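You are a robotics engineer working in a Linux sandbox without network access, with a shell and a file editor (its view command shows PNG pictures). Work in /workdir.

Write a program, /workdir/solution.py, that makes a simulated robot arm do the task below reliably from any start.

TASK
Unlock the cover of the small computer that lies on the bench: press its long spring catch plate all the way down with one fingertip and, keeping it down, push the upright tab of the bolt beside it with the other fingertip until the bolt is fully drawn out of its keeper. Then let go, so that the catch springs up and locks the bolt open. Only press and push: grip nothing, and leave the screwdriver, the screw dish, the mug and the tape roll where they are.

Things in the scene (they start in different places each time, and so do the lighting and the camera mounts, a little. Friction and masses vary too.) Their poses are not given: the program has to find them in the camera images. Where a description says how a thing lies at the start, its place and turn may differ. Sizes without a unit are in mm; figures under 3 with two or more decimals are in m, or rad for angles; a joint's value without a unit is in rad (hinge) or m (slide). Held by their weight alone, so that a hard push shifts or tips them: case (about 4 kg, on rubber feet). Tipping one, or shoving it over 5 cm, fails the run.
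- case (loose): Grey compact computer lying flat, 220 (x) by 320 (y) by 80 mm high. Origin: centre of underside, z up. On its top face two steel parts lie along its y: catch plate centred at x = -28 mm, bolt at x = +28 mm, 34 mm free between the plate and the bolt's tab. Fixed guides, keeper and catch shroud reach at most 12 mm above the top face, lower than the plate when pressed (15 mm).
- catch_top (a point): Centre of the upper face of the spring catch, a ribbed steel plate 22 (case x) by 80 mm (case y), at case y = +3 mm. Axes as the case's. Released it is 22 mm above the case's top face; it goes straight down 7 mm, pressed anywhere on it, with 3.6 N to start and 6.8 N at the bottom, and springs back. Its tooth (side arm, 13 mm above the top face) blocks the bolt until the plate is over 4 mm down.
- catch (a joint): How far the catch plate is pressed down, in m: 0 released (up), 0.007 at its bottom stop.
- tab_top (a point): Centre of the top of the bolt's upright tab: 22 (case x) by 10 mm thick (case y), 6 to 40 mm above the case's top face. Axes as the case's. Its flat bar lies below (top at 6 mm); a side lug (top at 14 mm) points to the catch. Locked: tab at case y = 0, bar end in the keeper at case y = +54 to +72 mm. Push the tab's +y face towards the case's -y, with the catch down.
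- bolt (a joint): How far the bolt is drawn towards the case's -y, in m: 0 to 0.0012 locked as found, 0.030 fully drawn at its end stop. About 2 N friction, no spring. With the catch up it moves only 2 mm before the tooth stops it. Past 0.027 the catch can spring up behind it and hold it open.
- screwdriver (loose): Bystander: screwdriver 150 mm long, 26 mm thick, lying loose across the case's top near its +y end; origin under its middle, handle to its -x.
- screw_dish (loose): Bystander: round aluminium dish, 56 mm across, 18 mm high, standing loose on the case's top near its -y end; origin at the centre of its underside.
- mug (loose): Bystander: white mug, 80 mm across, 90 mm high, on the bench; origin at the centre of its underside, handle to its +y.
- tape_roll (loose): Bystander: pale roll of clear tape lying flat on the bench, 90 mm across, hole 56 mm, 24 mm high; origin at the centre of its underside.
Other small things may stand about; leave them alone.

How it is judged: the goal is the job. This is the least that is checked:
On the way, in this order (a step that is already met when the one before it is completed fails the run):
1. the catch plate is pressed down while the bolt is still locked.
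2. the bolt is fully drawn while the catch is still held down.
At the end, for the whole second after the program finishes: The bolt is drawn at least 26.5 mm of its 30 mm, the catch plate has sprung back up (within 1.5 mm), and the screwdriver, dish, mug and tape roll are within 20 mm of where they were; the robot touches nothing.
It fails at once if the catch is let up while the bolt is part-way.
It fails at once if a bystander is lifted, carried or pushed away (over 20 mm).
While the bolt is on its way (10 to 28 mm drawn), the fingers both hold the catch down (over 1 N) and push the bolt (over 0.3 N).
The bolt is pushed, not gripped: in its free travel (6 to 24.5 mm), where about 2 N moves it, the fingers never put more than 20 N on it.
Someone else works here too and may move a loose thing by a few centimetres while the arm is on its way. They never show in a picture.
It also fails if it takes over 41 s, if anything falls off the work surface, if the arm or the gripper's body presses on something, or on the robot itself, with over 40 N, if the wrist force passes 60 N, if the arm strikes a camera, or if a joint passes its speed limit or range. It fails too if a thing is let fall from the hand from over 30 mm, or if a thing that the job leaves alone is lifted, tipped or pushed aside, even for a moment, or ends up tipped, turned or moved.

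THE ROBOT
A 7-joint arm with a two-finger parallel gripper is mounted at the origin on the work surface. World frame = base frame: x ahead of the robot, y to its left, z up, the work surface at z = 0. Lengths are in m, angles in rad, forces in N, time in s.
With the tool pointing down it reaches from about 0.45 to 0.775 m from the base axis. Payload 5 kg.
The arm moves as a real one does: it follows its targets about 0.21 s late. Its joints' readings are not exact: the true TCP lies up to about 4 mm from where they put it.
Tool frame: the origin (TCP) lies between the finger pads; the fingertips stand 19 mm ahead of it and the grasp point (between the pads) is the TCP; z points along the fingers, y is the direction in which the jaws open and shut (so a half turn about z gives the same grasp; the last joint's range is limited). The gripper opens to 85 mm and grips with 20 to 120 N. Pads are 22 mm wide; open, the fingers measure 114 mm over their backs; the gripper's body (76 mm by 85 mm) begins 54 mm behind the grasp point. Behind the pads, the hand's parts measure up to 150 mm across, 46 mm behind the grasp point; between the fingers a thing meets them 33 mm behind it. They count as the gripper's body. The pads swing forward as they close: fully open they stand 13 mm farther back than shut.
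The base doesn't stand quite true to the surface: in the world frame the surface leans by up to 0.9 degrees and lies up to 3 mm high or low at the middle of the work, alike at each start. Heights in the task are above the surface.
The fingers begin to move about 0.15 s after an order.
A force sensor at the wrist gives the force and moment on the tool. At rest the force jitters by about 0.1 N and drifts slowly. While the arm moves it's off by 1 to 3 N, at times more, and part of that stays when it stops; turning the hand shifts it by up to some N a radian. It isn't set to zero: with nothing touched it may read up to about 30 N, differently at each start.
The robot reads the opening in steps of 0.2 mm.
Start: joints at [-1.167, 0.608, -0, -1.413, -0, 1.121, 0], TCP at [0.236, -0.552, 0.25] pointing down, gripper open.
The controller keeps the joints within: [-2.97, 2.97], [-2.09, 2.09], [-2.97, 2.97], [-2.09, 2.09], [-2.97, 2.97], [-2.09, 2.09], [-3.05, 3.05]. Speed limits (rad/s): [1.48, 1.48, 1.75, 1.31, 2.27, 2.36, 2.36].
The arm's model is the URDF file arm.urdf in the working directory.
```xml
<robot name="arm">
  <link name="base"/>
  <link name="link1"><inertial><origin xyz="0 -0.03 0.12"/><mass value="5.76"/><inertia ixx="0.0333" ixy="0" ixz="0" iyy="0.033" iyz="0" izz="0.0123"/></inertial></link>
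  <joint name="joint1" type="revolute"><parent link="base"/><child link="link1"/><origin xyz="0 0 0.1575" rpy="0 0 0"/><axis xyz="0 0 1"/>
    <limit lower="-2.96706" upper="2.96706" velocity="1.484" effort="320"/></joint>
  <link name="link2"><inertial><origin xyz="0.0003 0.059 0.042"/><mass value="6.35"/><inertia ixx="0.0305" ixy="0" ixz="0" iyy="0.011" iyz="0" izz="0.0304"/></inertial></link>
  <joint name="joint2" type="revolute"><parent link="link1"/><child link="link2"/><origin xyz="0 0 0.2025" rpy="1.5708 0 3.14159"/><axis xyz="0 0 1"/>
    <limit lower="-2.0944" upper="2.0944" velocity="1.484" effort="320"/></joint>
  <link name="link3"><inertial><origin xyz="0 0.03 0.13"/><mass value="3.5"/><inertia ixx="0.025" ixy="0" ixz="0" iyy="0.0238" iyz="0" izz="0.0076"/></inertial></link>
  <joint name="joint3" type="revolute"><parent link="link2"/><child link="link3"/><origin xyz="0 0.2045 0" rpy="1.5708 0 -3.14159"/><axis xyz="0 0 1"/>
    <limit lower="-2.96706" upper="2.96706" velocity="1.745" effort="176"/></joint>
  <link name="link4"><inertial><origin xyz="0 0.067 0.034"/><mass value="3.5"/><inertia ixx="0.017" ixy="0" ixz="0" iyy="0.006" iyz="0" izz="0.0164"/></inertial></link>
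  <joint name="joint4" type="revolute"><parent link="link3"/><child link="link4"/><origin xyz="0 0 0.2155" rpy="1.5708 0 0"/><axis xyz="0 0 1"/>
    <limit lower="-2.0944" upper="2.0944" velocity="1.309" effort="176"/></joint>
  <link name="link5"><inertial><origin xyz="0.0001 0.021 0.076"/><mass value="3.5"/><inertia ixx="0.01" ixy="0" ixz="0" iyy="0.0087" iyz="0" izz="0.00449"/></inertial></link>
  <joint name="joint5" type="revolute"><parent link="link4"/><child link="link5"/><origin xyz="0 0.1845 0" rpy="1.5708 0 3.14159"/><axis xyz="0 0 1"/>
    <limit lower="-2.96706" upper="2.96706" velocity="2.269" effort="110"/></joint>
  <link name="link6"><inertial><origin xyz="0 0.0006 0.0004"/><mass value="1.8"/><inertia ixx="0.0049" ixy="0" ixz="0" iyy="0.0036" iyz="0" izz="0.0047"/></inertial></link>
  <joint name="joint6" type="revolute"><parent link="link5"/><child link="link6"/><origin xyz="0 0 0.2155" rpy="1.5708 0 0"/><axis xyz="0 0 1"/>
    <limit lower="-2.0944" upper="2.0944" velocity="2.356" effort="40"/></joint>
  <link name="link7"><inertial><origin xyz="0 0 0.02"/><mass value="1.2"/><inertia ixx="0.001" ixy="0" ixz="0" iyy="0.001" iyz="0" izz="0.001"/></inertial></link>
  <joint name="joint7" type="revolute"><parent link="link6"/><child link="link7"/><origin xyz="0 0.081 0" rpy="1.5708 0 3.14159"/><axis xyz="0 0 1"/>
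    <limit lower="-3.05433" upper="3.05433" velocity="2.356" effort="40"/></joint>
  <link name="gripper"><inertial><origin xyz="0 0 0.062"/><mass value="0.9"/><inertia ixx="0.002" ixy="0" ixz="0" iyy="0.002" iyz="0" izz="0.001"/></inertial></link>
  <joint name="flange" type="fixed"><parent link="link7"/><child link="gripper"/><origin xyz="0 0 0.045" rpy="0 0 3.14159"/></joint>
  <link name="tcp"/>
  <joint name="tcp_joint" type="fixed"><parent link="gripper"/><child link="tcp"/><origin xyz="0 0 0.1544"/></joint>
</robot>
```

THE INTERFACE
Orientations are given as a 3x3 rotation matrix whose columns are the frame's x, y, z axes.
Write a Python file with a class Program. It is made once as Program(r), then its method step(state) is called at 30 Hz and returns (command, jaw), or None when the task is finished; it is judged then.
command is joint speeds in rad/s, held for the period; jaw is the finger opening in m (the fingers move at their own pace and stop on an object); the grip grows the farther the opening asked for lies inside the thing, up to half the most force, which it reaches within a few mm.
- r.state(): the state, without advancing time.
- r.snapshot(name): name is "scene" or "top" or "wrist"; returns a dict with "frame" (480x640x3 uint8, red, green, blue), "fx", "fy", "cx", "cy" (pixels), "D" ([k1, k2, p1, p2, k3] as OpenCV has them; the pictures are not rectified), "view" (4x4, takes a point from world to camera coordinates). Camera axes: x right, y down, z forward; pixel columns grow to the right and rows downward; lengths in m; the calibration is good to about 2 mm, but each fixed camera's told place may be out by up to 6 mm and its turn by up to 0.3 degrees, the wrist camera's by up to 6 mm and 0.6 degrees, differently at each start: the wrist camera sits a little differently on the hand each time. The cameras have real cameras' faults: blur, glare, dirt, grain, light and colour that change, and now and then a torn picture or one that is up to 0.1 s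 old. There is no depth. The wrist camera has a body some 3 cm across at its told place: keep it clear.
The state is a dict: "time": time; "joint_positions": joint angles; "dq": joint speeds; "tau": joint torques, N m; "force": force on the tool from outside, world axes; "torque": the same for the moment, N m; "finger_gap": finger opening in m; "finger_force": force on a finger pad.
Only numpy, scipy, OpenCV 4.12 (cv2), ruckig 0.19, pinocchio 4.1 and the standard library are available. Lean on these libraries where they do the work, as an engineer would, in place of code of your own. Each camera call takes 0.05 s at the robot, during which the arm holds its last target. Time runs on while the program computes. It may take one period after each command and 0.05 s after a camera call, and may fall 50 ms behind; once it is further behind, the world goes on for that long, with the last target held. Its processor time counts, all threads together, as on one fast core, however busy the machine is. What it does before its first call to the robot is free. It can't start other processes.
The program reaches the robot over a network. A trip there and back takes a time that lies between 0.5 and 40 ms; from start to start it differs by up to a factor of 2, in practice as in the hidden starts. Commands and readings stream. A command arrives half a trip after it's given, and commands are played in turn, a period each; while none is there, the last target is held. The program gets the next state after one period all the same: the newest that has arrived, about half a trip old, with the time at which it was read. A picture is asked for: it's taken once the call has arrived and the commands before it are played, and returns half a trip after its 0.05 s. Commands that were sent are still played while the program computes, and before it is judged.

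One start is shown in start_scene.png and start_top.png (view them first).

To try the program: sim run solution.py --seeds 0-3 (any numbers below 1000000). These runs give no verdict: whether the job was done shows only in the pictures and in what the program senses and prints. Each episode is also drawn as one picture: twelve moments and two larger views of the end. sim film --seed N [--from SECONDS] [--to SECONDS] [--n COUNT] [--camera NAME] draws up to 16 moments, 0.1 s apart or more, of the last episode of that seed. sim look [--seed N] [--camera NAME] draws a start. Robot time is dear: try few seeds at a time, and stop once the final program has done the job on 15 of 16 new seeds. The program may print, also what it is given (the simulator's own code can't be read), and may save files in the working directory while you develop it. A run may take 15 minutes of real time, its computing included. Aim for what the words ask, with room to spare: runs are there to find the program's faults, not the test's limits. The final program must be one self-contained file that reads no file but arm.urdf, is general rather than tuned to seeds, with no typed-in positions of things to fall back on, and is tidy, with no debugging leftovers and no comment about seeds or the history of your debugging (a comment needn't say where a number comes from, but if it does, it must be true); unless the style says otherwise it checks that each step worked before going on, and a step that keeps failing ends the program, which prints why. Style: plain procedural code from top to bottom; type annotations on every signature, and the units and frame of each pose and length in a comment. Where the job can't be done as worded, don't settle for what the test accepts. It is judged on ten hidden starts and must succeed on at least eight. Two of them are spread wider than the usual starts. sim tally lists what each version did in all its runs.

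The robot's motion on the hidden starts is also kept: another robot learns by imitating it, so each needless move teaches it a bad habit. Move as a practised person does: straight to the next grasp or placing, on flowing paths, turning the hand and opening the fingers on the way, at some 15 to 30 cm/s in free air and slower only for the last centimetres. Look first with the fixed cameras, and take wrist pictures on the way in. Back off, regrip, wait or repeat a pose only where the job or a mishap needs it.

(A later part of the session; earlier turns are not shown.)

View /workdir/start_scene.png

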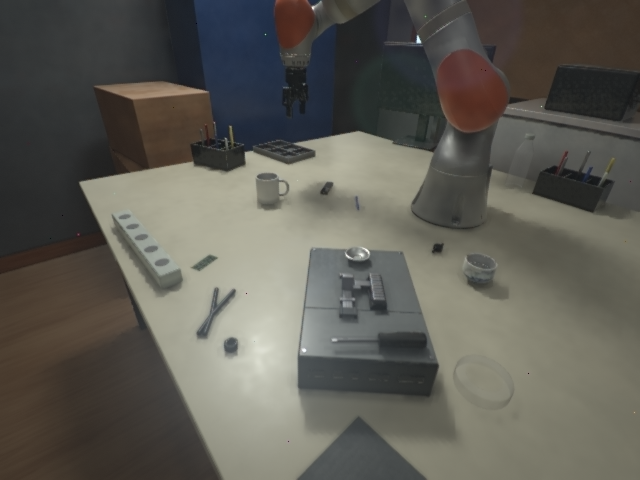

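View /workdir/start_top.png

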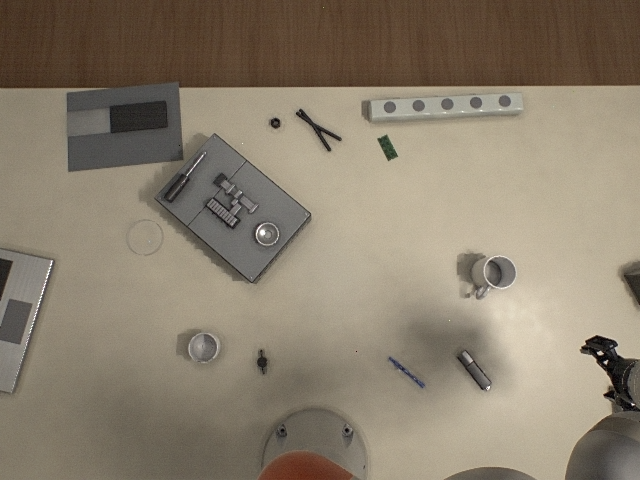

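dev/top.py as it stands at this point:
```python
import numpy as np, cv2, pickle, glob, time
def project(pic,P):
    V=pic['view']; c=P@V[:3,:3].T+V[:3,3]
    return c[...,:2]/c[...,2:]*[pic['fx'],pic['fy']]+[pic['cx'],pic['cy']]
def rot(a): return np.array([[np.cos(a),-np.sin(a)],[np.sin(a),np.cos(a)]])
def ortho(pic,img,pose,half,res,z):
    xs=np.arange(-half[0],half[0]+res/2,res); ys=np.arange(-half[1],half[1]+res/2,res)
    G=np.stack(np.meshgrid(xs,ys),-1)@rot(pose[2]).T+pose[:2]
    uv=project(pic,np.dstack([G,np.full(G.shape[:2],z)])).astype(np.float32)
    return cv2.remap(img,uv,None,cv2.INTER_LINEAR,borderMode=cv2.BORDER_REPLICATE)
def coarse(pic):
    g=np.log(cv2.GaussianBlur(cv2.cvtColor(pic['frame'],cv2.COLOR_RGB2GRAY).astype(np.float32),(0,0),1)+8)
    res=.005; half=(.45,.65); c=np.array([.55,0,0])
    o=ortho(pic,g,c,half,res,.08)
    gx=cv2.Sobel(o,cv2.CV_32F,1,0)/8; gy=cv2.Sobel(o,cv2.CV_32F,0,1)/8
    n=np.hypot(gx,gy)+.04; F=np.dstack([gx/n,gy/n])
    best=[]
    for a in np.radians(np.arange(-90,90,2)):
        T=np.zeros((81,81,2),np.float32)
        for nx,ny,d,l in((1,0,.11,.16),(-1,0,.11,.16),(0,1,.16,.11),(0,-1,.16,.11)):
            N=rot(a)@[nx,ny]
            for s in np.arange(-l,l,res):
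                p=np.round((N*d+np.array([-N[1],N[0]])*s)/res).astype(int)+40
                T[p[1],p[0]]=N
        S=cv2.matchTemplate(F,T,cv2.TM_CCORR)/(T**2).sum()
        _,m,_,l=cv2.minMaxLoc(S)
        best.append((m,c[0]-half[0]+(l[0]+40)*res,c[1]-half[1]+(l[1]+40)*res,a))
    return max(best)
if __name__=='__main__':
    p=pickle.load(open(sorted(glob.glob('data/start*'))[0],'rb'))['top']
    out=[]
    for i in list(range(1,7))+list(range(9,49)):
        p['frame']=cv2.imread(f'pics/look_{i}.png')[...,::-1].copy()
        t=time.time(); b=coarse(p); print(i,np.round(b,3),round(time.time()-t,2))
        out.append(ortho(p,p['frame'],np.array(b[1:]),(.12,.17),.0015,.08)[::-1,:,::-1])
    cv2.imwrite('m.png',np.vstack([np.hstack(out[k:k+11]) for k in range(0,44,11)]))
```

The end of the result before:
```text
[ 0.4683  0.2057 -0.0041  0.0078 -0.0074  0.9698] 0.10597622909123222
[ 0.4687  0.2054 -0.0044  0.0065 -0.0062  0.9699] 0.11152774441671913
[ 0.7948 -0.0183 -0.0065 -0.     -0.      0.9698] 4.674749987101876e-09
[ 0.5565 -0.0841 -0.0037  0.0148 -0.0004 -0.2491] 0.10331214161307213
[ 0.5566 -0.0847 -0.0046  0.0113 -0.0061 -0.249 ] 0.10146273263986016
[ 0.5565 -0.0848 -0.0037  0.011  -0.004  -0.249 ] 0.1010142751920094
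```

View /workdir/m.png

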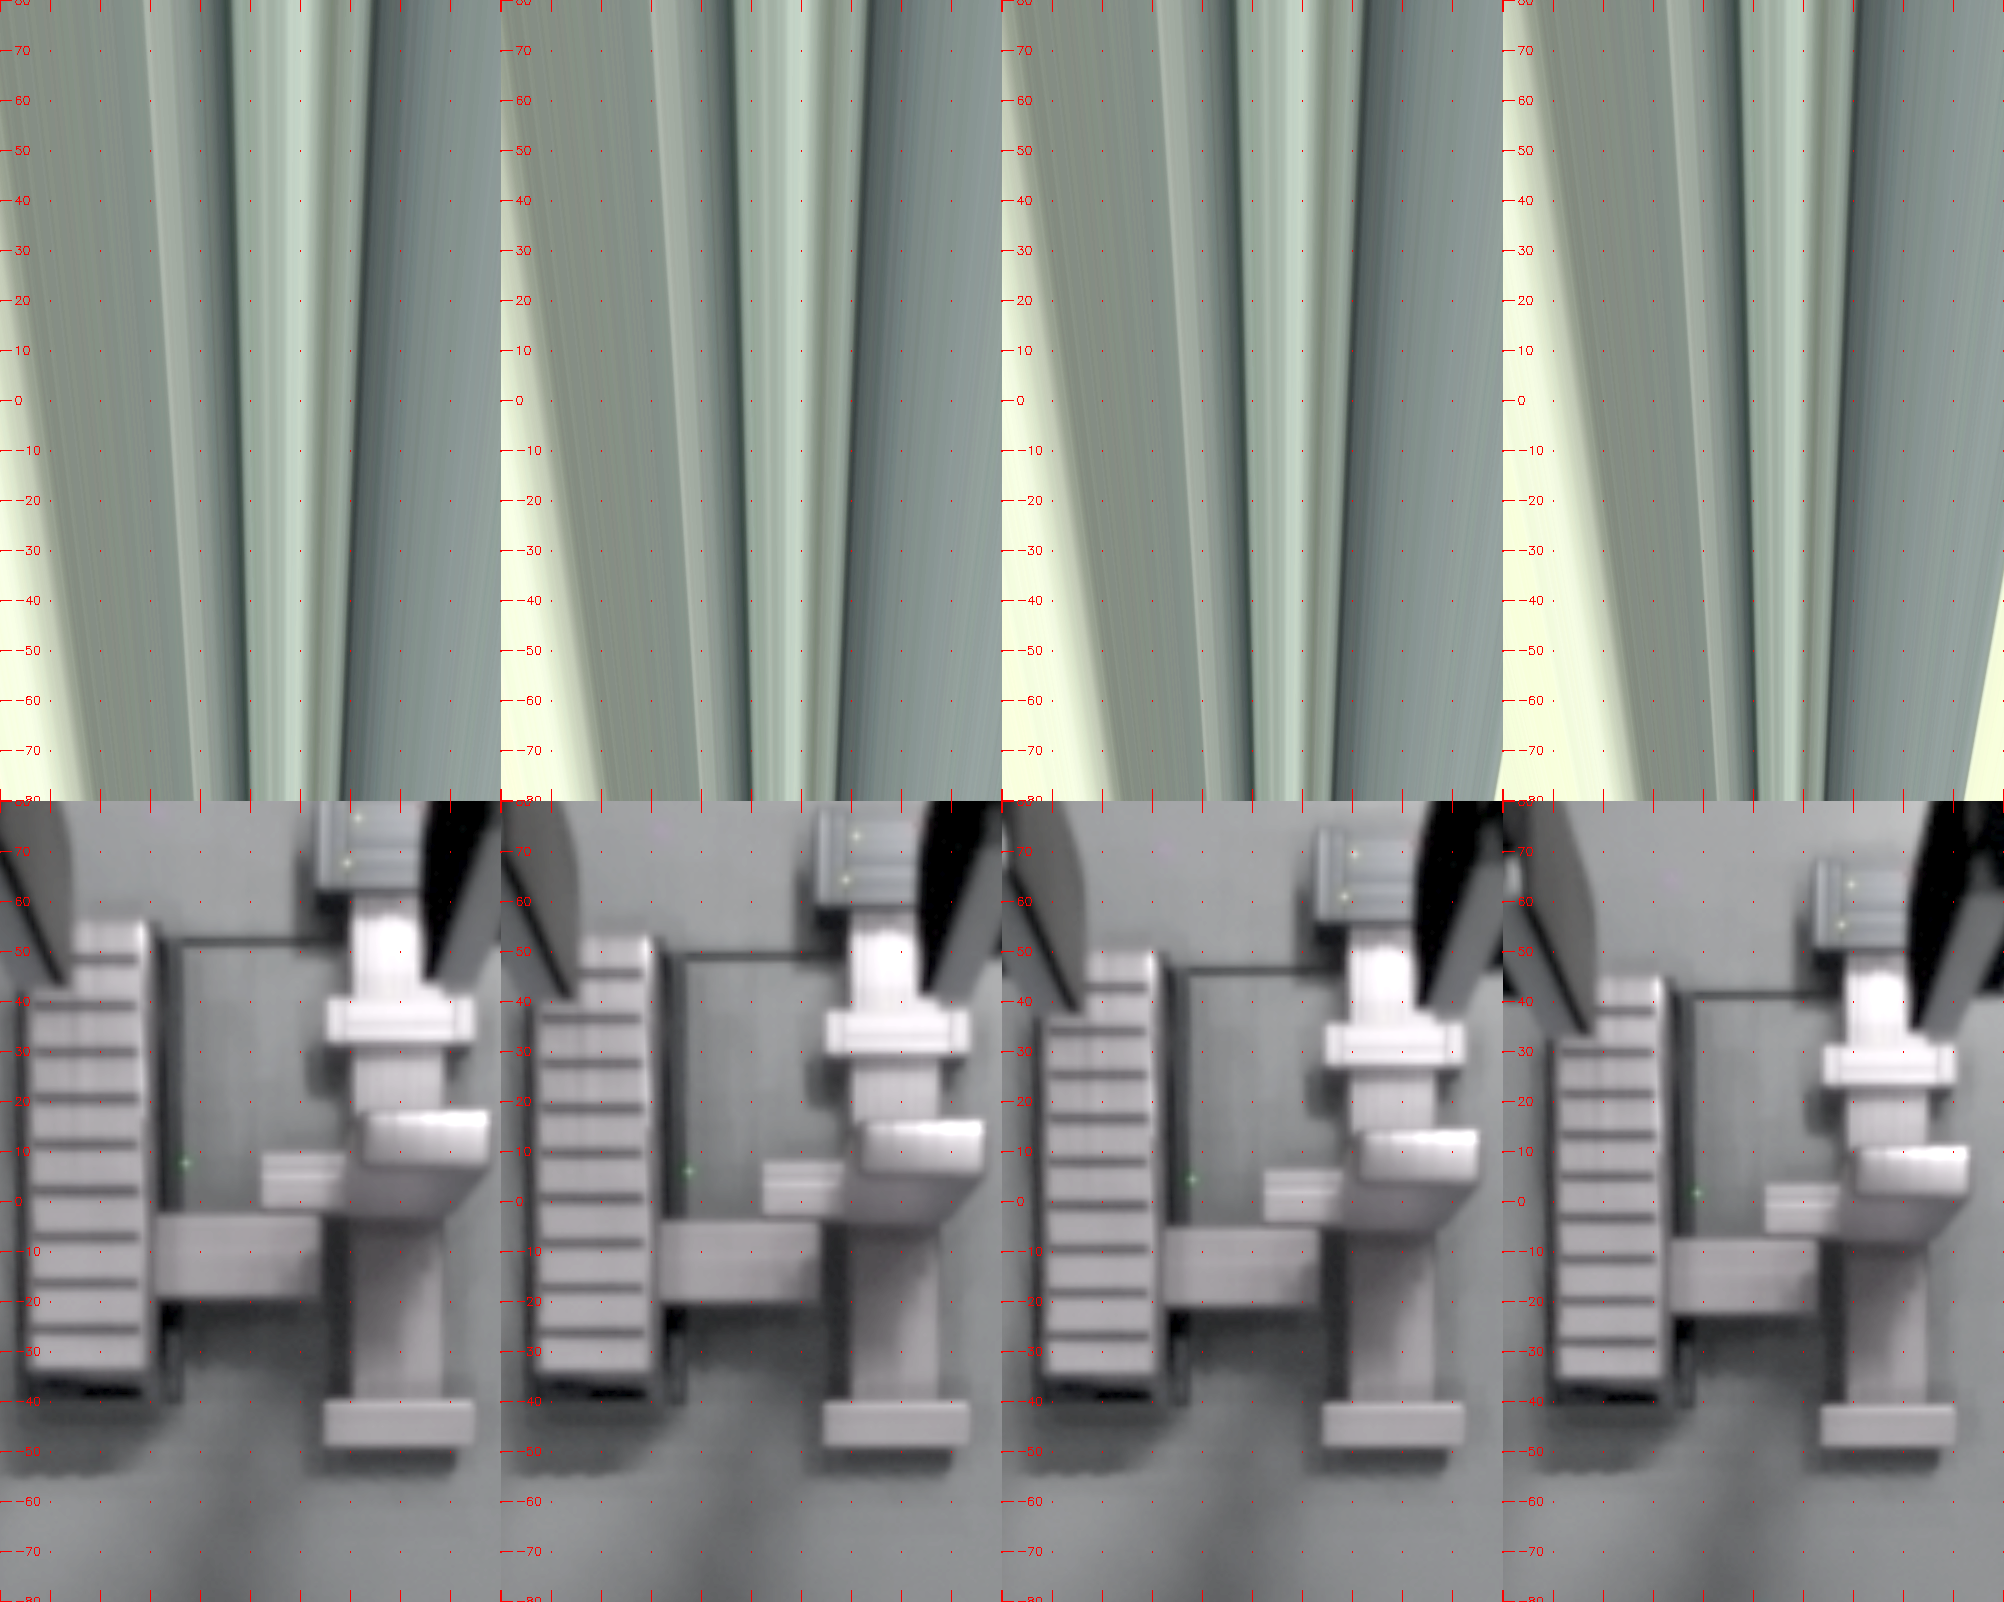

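```bash
cd /workdir; cat > dev/vision.py <<'E'
from collections.abc import Generator
from dataclasses import dataclass
from typing import Any

import cv2
import numpy as np
import pinocchio as pin
from ruckig import InputParameter, OutputParameter, Ruckig
from scipy.optimize import least_squares

MM = 0.001
CASE_TOP = 0.080
# ---------------------------------------------------------------- edge models
# An edge model is an (n, 3, 3) array. Each row holds a point on an edge (m), the unit
# direction along the edge and the unit direction towards its brighter side.


def edge(start: tuple, end: tuple, bright: tuple, spacing: float = 2.0) -> np.ndarray:
    """Model of a straight edge; ends and point spacing in mm, in its owner's frame."""
    along = np.subtract(end, start)
    length = np.linalg.norm(along)
    count = max(2, round(length / spacing))
    points = start + np.outer((np.arange(count) + 0.5) / count, along)
    return np.stack(np.broadcast_arrays(points * MM, along / length, np.array(bright)), axis=1)


def face(x0: float, x1: float, y0: float, y1: float, height: float, sides: str = "xXyY",
         tone: int = 1, spacing: float = 2.0) -> np.ndarray:
    """Edges of a level rectangle; mm, case frame, height above the case's top face.

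    sides picks the edges (x: low x, X: high x, ...); tone is 1 if bright, -1 if dark.
    """
    z = CASE_TOP / MM + height
    edges = {"x": ((x0, y0, z), (x0, y1, z), (tone, 0, 0)),
             "X": ((x1, y0, z), (x1, y1, z), (-tone, 0, 0)),
             "y": ((x0, y0, z), (x1, y0, z), (0, tone, 0)),
             "Y": ((x0, y1, z), (x1, y1, z), (0, -tone, 0))}
    return np.concatenate([edge(*edges[side], spacing) for side in sides])


def shifted(model: np.ndarray, offset: np.ndarray) -> np.ndarray:
    """The model moved by offset (m, model frame)."""
    return model + np.array([offset, (0, 0, 0), (0, 0, 0)])


OUTLINE = np.concatenate([
    face(-110, 110, -160, 160, 0, tone=-1, spacing=6),
    face(-108, -46, 49.2, 50.8, 0, "yY", tone=-1, spacing=5),       # cover seam
    face(46, 108, 49.2, 50.8, 0, "yY", tone=-1, spacing=5)])
GUIDES = np.concatenate([
    face(14, 42, -50.5, -41.5, 12), face(14, 42, 25.5, 33.5, 12)])
CATCH = np.concatenate([
    face(-39, -17, -37, 43, 22),                                    # plate
    face(-16, 13.5, -23, -7, 13, "XyY")])                           # tooth
RIBS = np.concatenate([
    face(-37, -19, y - 0.8, y + 0.8, 22, "yY", tone=-1, spacing=5)
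    for y in 3 + 8.25 * np.arange(-4, 5)])
BAR = np.concatenate([face(19, 37, -40, -8, 6, "xX"), face(19, 37, 36, 52, 6, "xX")])
BOLT = np.concatenate([face(17, 39, -5, 5, 40), face(2.5, 16, -5, 5, 14, "xyY")])
MECHANISM = np.concatenate([GUIDES, CATCH, BAR, BOLT])
CASE = np.concatenate([OUTLINE, MECHANISM, RIBS])
# Outlines of the two open pads as the wrist camera sees them; tool frame.
PADS = np.concatenate([
    edge(*ends, spacing=1.0) for s in (-1, 1) for ends in (
        ((11, s * 43.5, 6), (11, s * 49.5, 6), (0, 0, 1)),
        ((9, s * 42.7, 6), (-9, s * 42.7, 6), (0, 0, 1)),
        ((-11, s * 42.7, 4), (-11, s * 42.7, -20), (-1, 0, 0)),
        ((11, s * 50.2, 4), (11, s * 50.2, -8), (0, s, 0)))])


# ---------------------------------------------------------------- vision


@dataclass
class Picture:
    shade: np.ndarray       # log brightness, lens distortion removed
    lens: np.ndarray        # 3x3 camera matrix, pixels
    view: np.ndarray        # 4x4, world to camera, m
    last_row: float         # the hand hides the rows below this one


def develop(shot: dict[str, Any]) -> Picture:
    lens = np.array([[shot["fx"], 0, shot["cx"]], [0, shot["fy"], shot["cy"]], [0, 0, 1]])
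    grey = cv2.cvtColor(shot["frame"], cv2.COLOR_RGB2GRAY)
    if np.any(shot["D"]):
        grey = cv2.undistort(grey, lens, np.asarray(shot["D"]))
    shade = np.log(cv2.GaussianBlur(grey.astype(np.float32), (0, 0), 0.7) + 8)
    return Picture(shade, lens, np.asarray(shot["view"]), len(grey) - 4)


def matrix(pose: np.ndarray) -> np.ndarray:
    """4x4 form of a pose (x, y, z in m; roll, pitch, yaw in rad)."""
    return pin.SE3(pin.rpy.rpyToMatrix(pose[3:]), pose[:3]).homogeneous


def project(picture: Picture, pose: np.ndarray, points: np.ndarray) -> np.ndarray:
    """Pixels of points (m) given in the frame whose world pose is pose."""
    camera = picture.lens @ (picture.view @ matrix(pose))[:3]
    rays = points @ camera[:, :3].T + camera[:, 3]
    return rays[..., :2] / rays[..., 2:]


def sample(picture: Picture, pixels: np.ndarray) -> np.ndarray:
    return cv2.remap(picture.shade, pixels.astype(np.float32), None, cv2.INTER_LINEAR,
                     borderMode=cv2.BORDER_REPLICATE)


def in_view(picture: Picture, pixels: np.ndarray) -> np.ndarray:
    return np.all((pixels > 4) & (pixels < (picture.shade.shape[1] - 4, picture.last_row)), axis=-1)


def trace(picture: Picture, pose: np.ndarray, model: np.ndarray) -> tuple[np.ndarray, ...]:
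    """The model's visible points (m, model frame), their pixels and bright-side normals."""
    points = model[in_view(picture, project(picture, pose, model[:, 0]))]
    pixels = project(picture, pose, points[:, 0])
    along = project(picture, pose, points[:, 0] + MM * points[:, 1]) - pixels
    bright = project(picture, pose, points[:, 0] + MM * points[:, 2]) - pixels
    normals = along[:, ::-1] * (1, -1) / np.linalg.norm(along, axis=1, keepdims=True)
    return points[:, 0], pixels, normals * np.sign(np.sum(normals * bright, axis=1, keepdims=True))


def agreement(picture: Picture, pose: np.ndarray, model: np.ndarray) -> float:
    """How well the picture's edges follow the model's: near 0 by chance, 1 at best."""
    _, pixels, normals = trace(picture, pose, model)
    if len(pixels) < len(model) / 5:
        return 0.0
    around = sample(picture, pixels[:, None] + [(1, 0), (0, 1), (-1, 0), (0, -1)])
    slope = (around[:, :2] - around[:, 2:]) / 2
    return float(np.mean(np.sum(slope * normals, axis=1) / (np.linalg.norm(slope, axis=1) + 0.02)))


def refine(picture: Picture, pose: np.ndarray, model: np.ndarray, reaches: tuple,
           slack: np.ndarray) -> np.ndarray:
    """Pull a model's world pose onto the picture's edges, in one pass for each reach (pixels).

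    slack (m, rad) says how far each entry of the pose is expected to be out.
    """
    change = np.zeros(6)
    for reach in reaches:
        points, pixels, normals = trace(picture, pose + change * slack, model)
        if len(points) < 20:
            break
        steps = np.arange(-reach - 0.75, reach + 0.76, 0.25)
        profiles = sample(picture, pixels[:, None] + normals[:, None] * steps[:, None])
        rise = profiles[:, 6:] - profiles[:, :-6]
        found = pixels + normals * steps[3 + rise.argmax(axis=1), None]
        weights = np.clip(rise.max(axis=1) / 0.08, 0, 1)

        def misfit(trial: np.ndarray) -> np.ndarray:
            gaps = project(picture, pose + trial * slack, points) - found
            return np.r_[weights * np.sum(gaps * normals, axis=1), trial]

        change = least_squares(misfit, change, loss="cauchy", f_scale=reach / 3, max_nfev=6).x
    return pose + change * slack


def search(picture: Picture, guess: np.ndarray, reach: tuple, turns: np.ndarray,
           cell: float) -> list[np.ndarray]:
    """World poses of the case that match the mechanism, best first, one for each turn (rad).

    Covers reach (m, world x and y) to either side of the guess, on a level grid of cell m.
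    """
    level = CASE_TOP + 0.015                    # m, case frame: the grid's plane
    rim = round(0.075 / cell)                   # cells, the template's half size
    cols, rows = (np.arange(-n, n + 1) * cell for n in np.round(np.divide(reach, cell)) + rim)
    plane = np.r_[guess[:3], 0, 0, 0]
    pixels = project(picture, plane, np.dstack(np.broadcast_arrays(cols, rows[:, None], level)))
    flat = cv2.GaussianBlur(sample(picture, pixels), (0, 0), 0.6)
    slope = np.dstack(np.gradient(flat)[::-1]) * in_view(picture, pixels)[..., None]
    slope /= np.linalg.norm(slope, axis=2, keepdims=True) + 0.03
    eye = np.linalg.inv(picture.view @ matrix(plane))[:3, 3]
    matches = []
    for yaw in guess[5] + turns:
        points, _, normals = (MECHANISM @ pin.rpy.rpyToMatrix(0, 0, yaw).T).transpose(1, 0, 2)
        points = eye + (points - eye) * (level - eye[2]) / (points[:, 2:] - eye[2])
        col, row = np.clip(np.round(points[:, :2] / cell).astype(int) + rim, 0, 2 * rim).T
        template = np.zeros((2 * rim + 1, 2 * rim + 1, 2), np.float32)
        np.add.at(template, (row, col), normals[:, :2])
        _, score, _, (col, row) = cv2.minMaxLoc(cv2.matchTemplate(slope, template, cv2.TM_CCORR))
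        matches.append((score, plane + (cols[col + rim], rows[row + rim], 0, 0, 0, yaw)))
    return [pose for _, pose in sorted(matches, key=lambda match: -match[0])]
E
cat > dev/tv.py <<'E'
import pickle,glob,time
exec(open('dev/vision.py').read()); cv2.setNumThreads(1)
np.set_printoptions(precision=4,suppress=True,linewidth=150)
def draw(shot,pic,pose,model,k=3):
    _,px,n=trace(pic,pose,model); im=cv2.resize(shot['frame'][...,::-1],None,fx=k,fy=k,interpolation=cv2.INTER_CUBIC)
    im=np.clip(255*(im/np.percentile(im,99.5))**.7,0,255).astype(np.uint8)
    for p in px: cv2.circle(im,tuple(np.round((p+.5)*k-.5).astype(int).tolist()),1,(0,0,255),-1)
    return im
p=pickle.load(open(sorted(glob.glob('data/start*'))[0],'rb'))['top']
def top(p):
    pic=develop(p); t=time.time()
    c=search(pic,np.array([.55,0,0,0,0,0]),(.27,.45),np.radians(np.arange(-180,180,6)),.003); t1=time.time()
    c=[refine(pic,x,CASE,(4,2),np.array([.02,.02,.01,.002,.002,.1])) for x in c[:4]]
    s=[agreement(pic,x,CASE) for x in c]
    return c[np.argmax(s)],np.round(s,2),round(t1-t,2),round(time.time()-t1,2)
for i in list(range(1,7))+list(range(9,49)):
    p['frame']=cv2.imread(f'pics/look_{i}.png')[...,::-1].copy(); print(i,*top(p))
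ims=[];im2=[]
for f in sorted(glob.glob('data/e_*')):
    log,pics,case=pickle.load(open(f,'rb')); W=[p for p in pics if p['name']=='wrist']
    x0=top(pics[0])[0]; print('top',x0)
    for w in W[-4:]:
        t=time.time(); pic=develop(w); pic.last_row=268
        g=x0+[.03,-.02,0,0,0,.1]; g[2:5]=0
        c=search(pic,g,(.07,.07),np.radians(np.arange(-16,17,4)),.002); t1=time.time()
        x=refine(pic,c[0],CASE,(6,3,1.5),np.array([.02,.02,.02,.01,.01,.1]))
        print(c[0][[0,1,5]],x,[round(agreement(pic,x,m),2) for m in(CASE,OUTLINE,GUIDES,CATCH,RIBS,BAR,BOLT)],round(t1-t,3),round(time.time()-t1,3))
    ims.append(draw(w,pic,x,CASE,4)[500:1300,900:2000])
    pic=develop(W[0]); tool=np.array([[0.3929,-0.9196,0,0.2357],[-0.9196,-0.3929,0,-0.5517],[0,0,-1,.2503],[0,0,0,1]]); pic.view=pic.view@tool
    x=refine(pic,np.zeros(6),PADS,(12,5,2),np.array([.01,.01,.01,1e-4,1e-4,1e-4])); print('pads',x,agreement(pic,x,PADS))
    im2.append(draw(W[0],pic,x,PADS,4)[1050:1450,750:1850])
cv2.imwrite('m.png',np.vstack([np.hstack(ims[:2]),np.hstack(ims[2:])]))
cv2.imwrite('m2.png',np.vstack([np.hstack(im2[:2]),np.hstack(im2[2:])]))
E
OMP_NUM_THREADS=1 python3 dev/tv.py
```

View /workdir/m.png

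View /workdir/m2.png

```text
1 [ 0.6102 -0.0104  0.0035 -0.0106 -0.0002 -0.5632] [0.67 0.68 0.68 0.22] 0.28 0.03
2 [ 0.4696  0.1949 -0.028  -0.0002  0.0005  0.9907] [0.65 0.66 0.15 0.15] 0.28 0.03
3 [ 0.4357 -0.133  -0.0277  0.0004  0.0005 -1.1415] [0.72 0.72 0.15 0.72] 0.28 0.03
4 [ 0.5803 -0.1133 -0.023   0.0001 -0.023  -0.2696] [0.64 0.64 0.62 0.17] 0.28 0.03
5 [ 0.6274  0.0838 -0.0259 -0.0166  0.0001 -0.4654] [0.65 0.65 0.16 0.17] 0.28 0.03
6 [ 0.4719  0.0577 -0.0154  0.0005 -0.0002 -0.3609] [0.78 0.78 0.21 0.77] 0.28 0.03
9 [ 0.4659 -0.0446 -0.0171  0.0045 -0.0308 -0.1892] [0.72 0.72 0.71 0.17] 0.27 0.03
10 [ 0.5974  0.0523 -0.0084 -0.0347  0.0007 -0.4805] [0.73 0.73 0.72 0.21] 0.27 0.03
11 [ 0.5711  0.0928 -0.0145  0.0215 -0.047   0.4859] [0.73 0.73 0.73 0.68] 0.28 0.03
12 [ 0.5191 -0.1522 -0.0275  0.013   0.0001 -0.0449] [0.7  0.7  0.19 0.17] 0.28 0.03
13 [ 0.584  -0.0134 -0.0262  0.0232 -0.0209 -0.805 ] [0.76 0.76 0.24 0.21] 0.28 0.03
14 [ 0.4632 -0.1229 -0.035  -0.0003 -0.0004 -0.6505] [0.7  0.7  0.12 0.22] 0.29 0.03
15 [ 0.5084  0.023  -0.0159  0.0196  0.0002 -0.4194] [0.72 0.72 0.72 0.28] 0.28 0.03
16 [ 0.6093  0.1104 -0.0131 -0.0177 -0.0192 -0.2539] [0.75 0.74 0.74 0.29] 0.28 0.03
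17 [ 0.519  -0.1365 -0.0132  0.0224 -0.0215  0.664 ] [0.72 0.72 0.72 0.19] 0.28 0.03
18 [ 0.5292  0.112  -0.0258 -0.0005  0.0005 -0.7955] [0.77 0.77 0.4  0.76] 0.28 0.03
19 [ 0.5913 -0.0178 -0.0238 -0.0175  0.0003 -0.5375] [0.66 0.67 0.65 0.25] 0.27 0.03
20 [ 0.5625 -0.0068 -0.0064  0.     -0.0366 -0.2073] [0.62 0.6  0.18 0.15] 0.27 0.03
21 [ 0.5956  0.0311 -0.0222  0.0001 -0.0292 -0.775 ] [0.73 0.73 0.2  0.14] 0.27 0.03
22 [ 0.5087  0.1235 -0.0211  0.0009  0.0002 -0.5999] [0.77 0.77 0.76 0.3 ] 0.27 0.03
23 [ 0.5191 -0.0562 -0.0267  0.0494 -0.047   0.0077] [0.74 0.74 0.72 0.27] 0.28 0.03
24 [ 0.5549 -0.0433 -0.0104  0.0135  0.0006 -0.5461] [0.69 0.68 0.69 0.26] 0.27 0.03
25 [ 0.6099 -0.0672  0.0028 -0.0001  0.0159  0.359 ] [0.64 0.64 0.63 0.14] 0.27 0.03
26 [ 0.6246  0.0794 -0.0246  0.0008 -0.0005 -0.2688] [0.7  0.7  0.7  0.33] 0.28 0.03
27 [ 0.5244 -0.0557 -0.0168  0.0003 -0.0002  0.2908] [0.71 0.71 0.72 0.16] 0.27 0.03
28 [ 0.4972 -0.1306 -0.0341  0.001  -0.0002 -0.5077] [0.65 0.65 0.65 0.15] 0.27 0.03
29 [ 0.5875 -0.1244 -0.0268  0.0338 -0.0412  0.188 ] [0.7  0.69 0.16 0.24] 0.27 0.03
30 [ 0.4782 -0.0729 -0.0279  0.0002  0.0004 -0.4812] [0.75 0.75 0.3  0.72] 0.27 0.03
31 [ 0.4923  0.0484 -0.0281 -0.0137  0.0004 -0.4091] [0.75 0.74 0.74 0.33] 0.26 0.03
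32 [ 0.4433 -0.0833 -0.0065 -0.0152 -0.0008 -0.5829] [0.76 0.76 0.75 0.73] 0.27 0.03
33 [ 0.4532 -0.0654 -0.0075  0.0002  0.0003 -0.1828] [0.71 0.71 0.71 0.26] 0.28 0.03
34 [ 0.569  -0.0461 -0.0256  0.0477  0.      0.1729] [0.68 0.68 0.69 0.28] 0.28 0.03
35 [ 0.5612 -0.0982 -0.0016  0.0005 -0.0055 -0.1277] [0.64 0.64 0.64 0.16] 0.28 0.03
36 [ 0.5094  0.067   0.0031 -0.0114 -0.028  -0.0077] [0.74 0.73 0.73 0.25] 0.28 0.03
37 [ 0.5246 -0.0481 -0.0347  0.0248 -0.0004  0.1116] [0.67 0.67 0.67 0.29] 0.28 0.03
38 [ 0.4628 -0.124   0.0029  0.0002 -0.      0.674 ] [0.73 0.73 0.74 0.27] 0.28 0.03
39 [ 0.4746  0.0208 -0.0091  0.0276  0.0194 -0.488 ] [0.75 0.75 0.34 0.74] 0.28 0.03
40 [ 0.5079 -0.0358 -0.0075  0.      0.0008  0.3175] [0.58 0.58 0.17 0.19] 0.28 0.03
41 [ 0.5313 -0.1225 -0.0138  0.0356 -0.0002  0.3076] [0.71 0.7  0.71 0.23] 0.28 0.03
42 [ 0.4819 -0.0192 -0.033   0.0202  0.0003 -0.2792] [0.65 0.66 0.65 0.27] 0.29 0.03
43 [ 0.5689 -0.0347 -0.0184 -0.0265 -0.     -0.9165] [0.75 0.75 0.22 0.27] 0.29 0.03
44 [ 0.5453 -0.0317  0.0014  0.0225  0.0002  0.6781] [0.72 0.72 0.69 0.29] 0.29 0.03
45 [ 0.5141  0.0425 -0.0099  0.0408 -0.0294  0.5646] [0.71 0.71 0.69 0.29] 0.28 0.03
46 [ 0.4821 -0.1343  0.0024  0.0002 -0.0299  0.2571] [0.68 0.68 0.18 0.16] 0.28 0.03
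47 [ 0.4643 -0.1293 -0.0234  0.0002  0.0003  1.0035] [0.73 0.72 0.32 0.31] 0.27 0.03
48 [ 0.471  -0.1047 -0.0036 -0.0004 -0.0001  0.5235] [0.71 0.71 0.71 0.29] 0.27 0.03
top [ 0.6102 -0.0104  0.0035 -0.0106 -0.0002 -0.5632]
[ 0.6082 -0.0064 -0.533 ] [ 0.6085 -0.0087 -0.0003 -0.0188 -0.0181 -0.5658] [0.71, 0.59, 0.71, 0.88, 0.62, 0.89, 0.55] 0.016 0.01
[ 0.6082 -0.0084 -0.6028] [ 0.6097 -0.0096 -0.0019  0.0028 -0.026  -0.5619] [0.74, 0.66, 0.68, 0.89, 0.69, 0.9, 0.55] 0.016 0.01
[ 0.6062 -0.0084 -0.533 ] [ 0.6094 -0.0086 -0.0016  0.0063 -0.0205 -0.5621] [0.75, 0.73, 0.7, 0.88, 0.7, 0.9, 0.52] 0.016 0.009
[ 0.6062 -0.0084 -0.533 ] [ 0.609  -0.0079 -0.0014  0.0069 -0.0155 -0.5618] [0.74, 0.74, 0.73, 0.85, 0.69, 0.91, 0.47] 0.016 0.008
pads [-0.0034  0.0016 -0.0036  0.     -0.     -0.    ] 0.8721893764197788
top [ 0.4645  0.2107 -0.0036 -0.0005 -0.      0.9785]
[0.4685 0.2047 1.0087] [ 0.468   0.2061 -0.0043 -0.0025 -0.0084  0.9707] [0.77, 0.75, 0.75, 0.82, 0.75, 0.82, 0.76] 0.016 0.009
[0.4685 0.2047 1.0087] [ 0.4684  0.206  -0.004  -0.0041 -0.0122  0.9716] [0.78, 0.78, 0.79, 0.82, 0.79, 0.69, 0.72] 0.016 0.009
[0.4685 0.2047 1.0087] [ 0.4684  0.2059 -0.0038 -0.0037 -0.0096  0.9707] [0.78, 0.74, 0.75, 0.8, 0.83, 0.81, 0.78] 0.015 0.01
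[0.4685 0.2047 1.0087] [ 0.4675  0.2062 -0.0034  0.0069 -0.0044  0.9703] [0.76, 0.88, 0.74, 0.77, 0.85, 0.8, 0.49] 0.016 0.008
pads [-0.0018 -0.0041 -0.0031  0.     -0.     -0.    ] 0.857631956039814
top [ 0.558  -0.0865 -0.0014  0.0003  0.0002 -0.2385]
[ 0.556  -0.0845 -0.2781] [ 0.5566 -0.0838 -0.0036  0.007  -0.0024 -0.2491] [0.79, 0.79, 0.81, 0.86, 0.74, 0.73, 0.71] 0.015 0.009
[ 0.556  -0.0845 -0.2781] [ 0.5565 -0.0842 -0.0036  0.005  -0.0025 -0.2483] [0.81, 0.79, 0.83, 0.86, 0.8, 0.75, 0.73] 0.016 0.009
[ 0.556  -0.0845 -0.2781] [ 0.5569 -0.0842 -0.0039  0.0044 -0.0065 -0.2473] [0.79, 0.75, 0.84, 0.84, 0.81, 0.77, 0.65] 0.016 0.009
[ 0.556  -0.0865 -0.2083] [ 0.5562 -0.0844 -0.0034  0.0003  0.0016 -0.2523] [0.79, 0.75, 0.85, 0.83, 0.86, 0.75, 0.6] 0.015 0.009
pads [ 0.0012 -0.0003 -0.005   0.     -0.     -0.    ] 0.856108932954079
top [ 0.4369 -0.1338  0.0043  0.0001 -0.0003 -1.1183]
[ 0.4329 -0.1338 -1.158 ] [ 0.4339 -0.1333 -0.006  -0.0011 -0.0084 -1.1312] [0.74, 0.74, 0.67, 0.87, 0.64, 0.85, 0.59] 0.016 0.009
[ 0.4329 -0.1338 -1.158 ] [ 0.4338 -0.1334 -0.0063 -0.0018 -0.0089 -1.1312] [0.73, 0.69, 0.67, 0.86, 0.62, 0.85, 0.65] 0.016 0.01
[ 0.4329 -0.1358 -1.158 ] [ 0.4338 -0.1331 -0.0064 -0.0057 -0.0015 -1.1319] [0.78, 0.78, 0.68, 0.87, 0.76, 0.85, 0.65] 0.016 0.009
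[ 0.4329 -0.1338 -1.0881] [ 0.434  -0.1328 -0.0062 -0.0073  0.0029 -1.1324] [0.77, 0.73, 0.53, 0.86, 0.83, 0.86, 0.76] 0.016 0.009
pads [-0.0044  0.0006 -0.0012 -0.     -0.      0.    ] 0.8682655009620591
```

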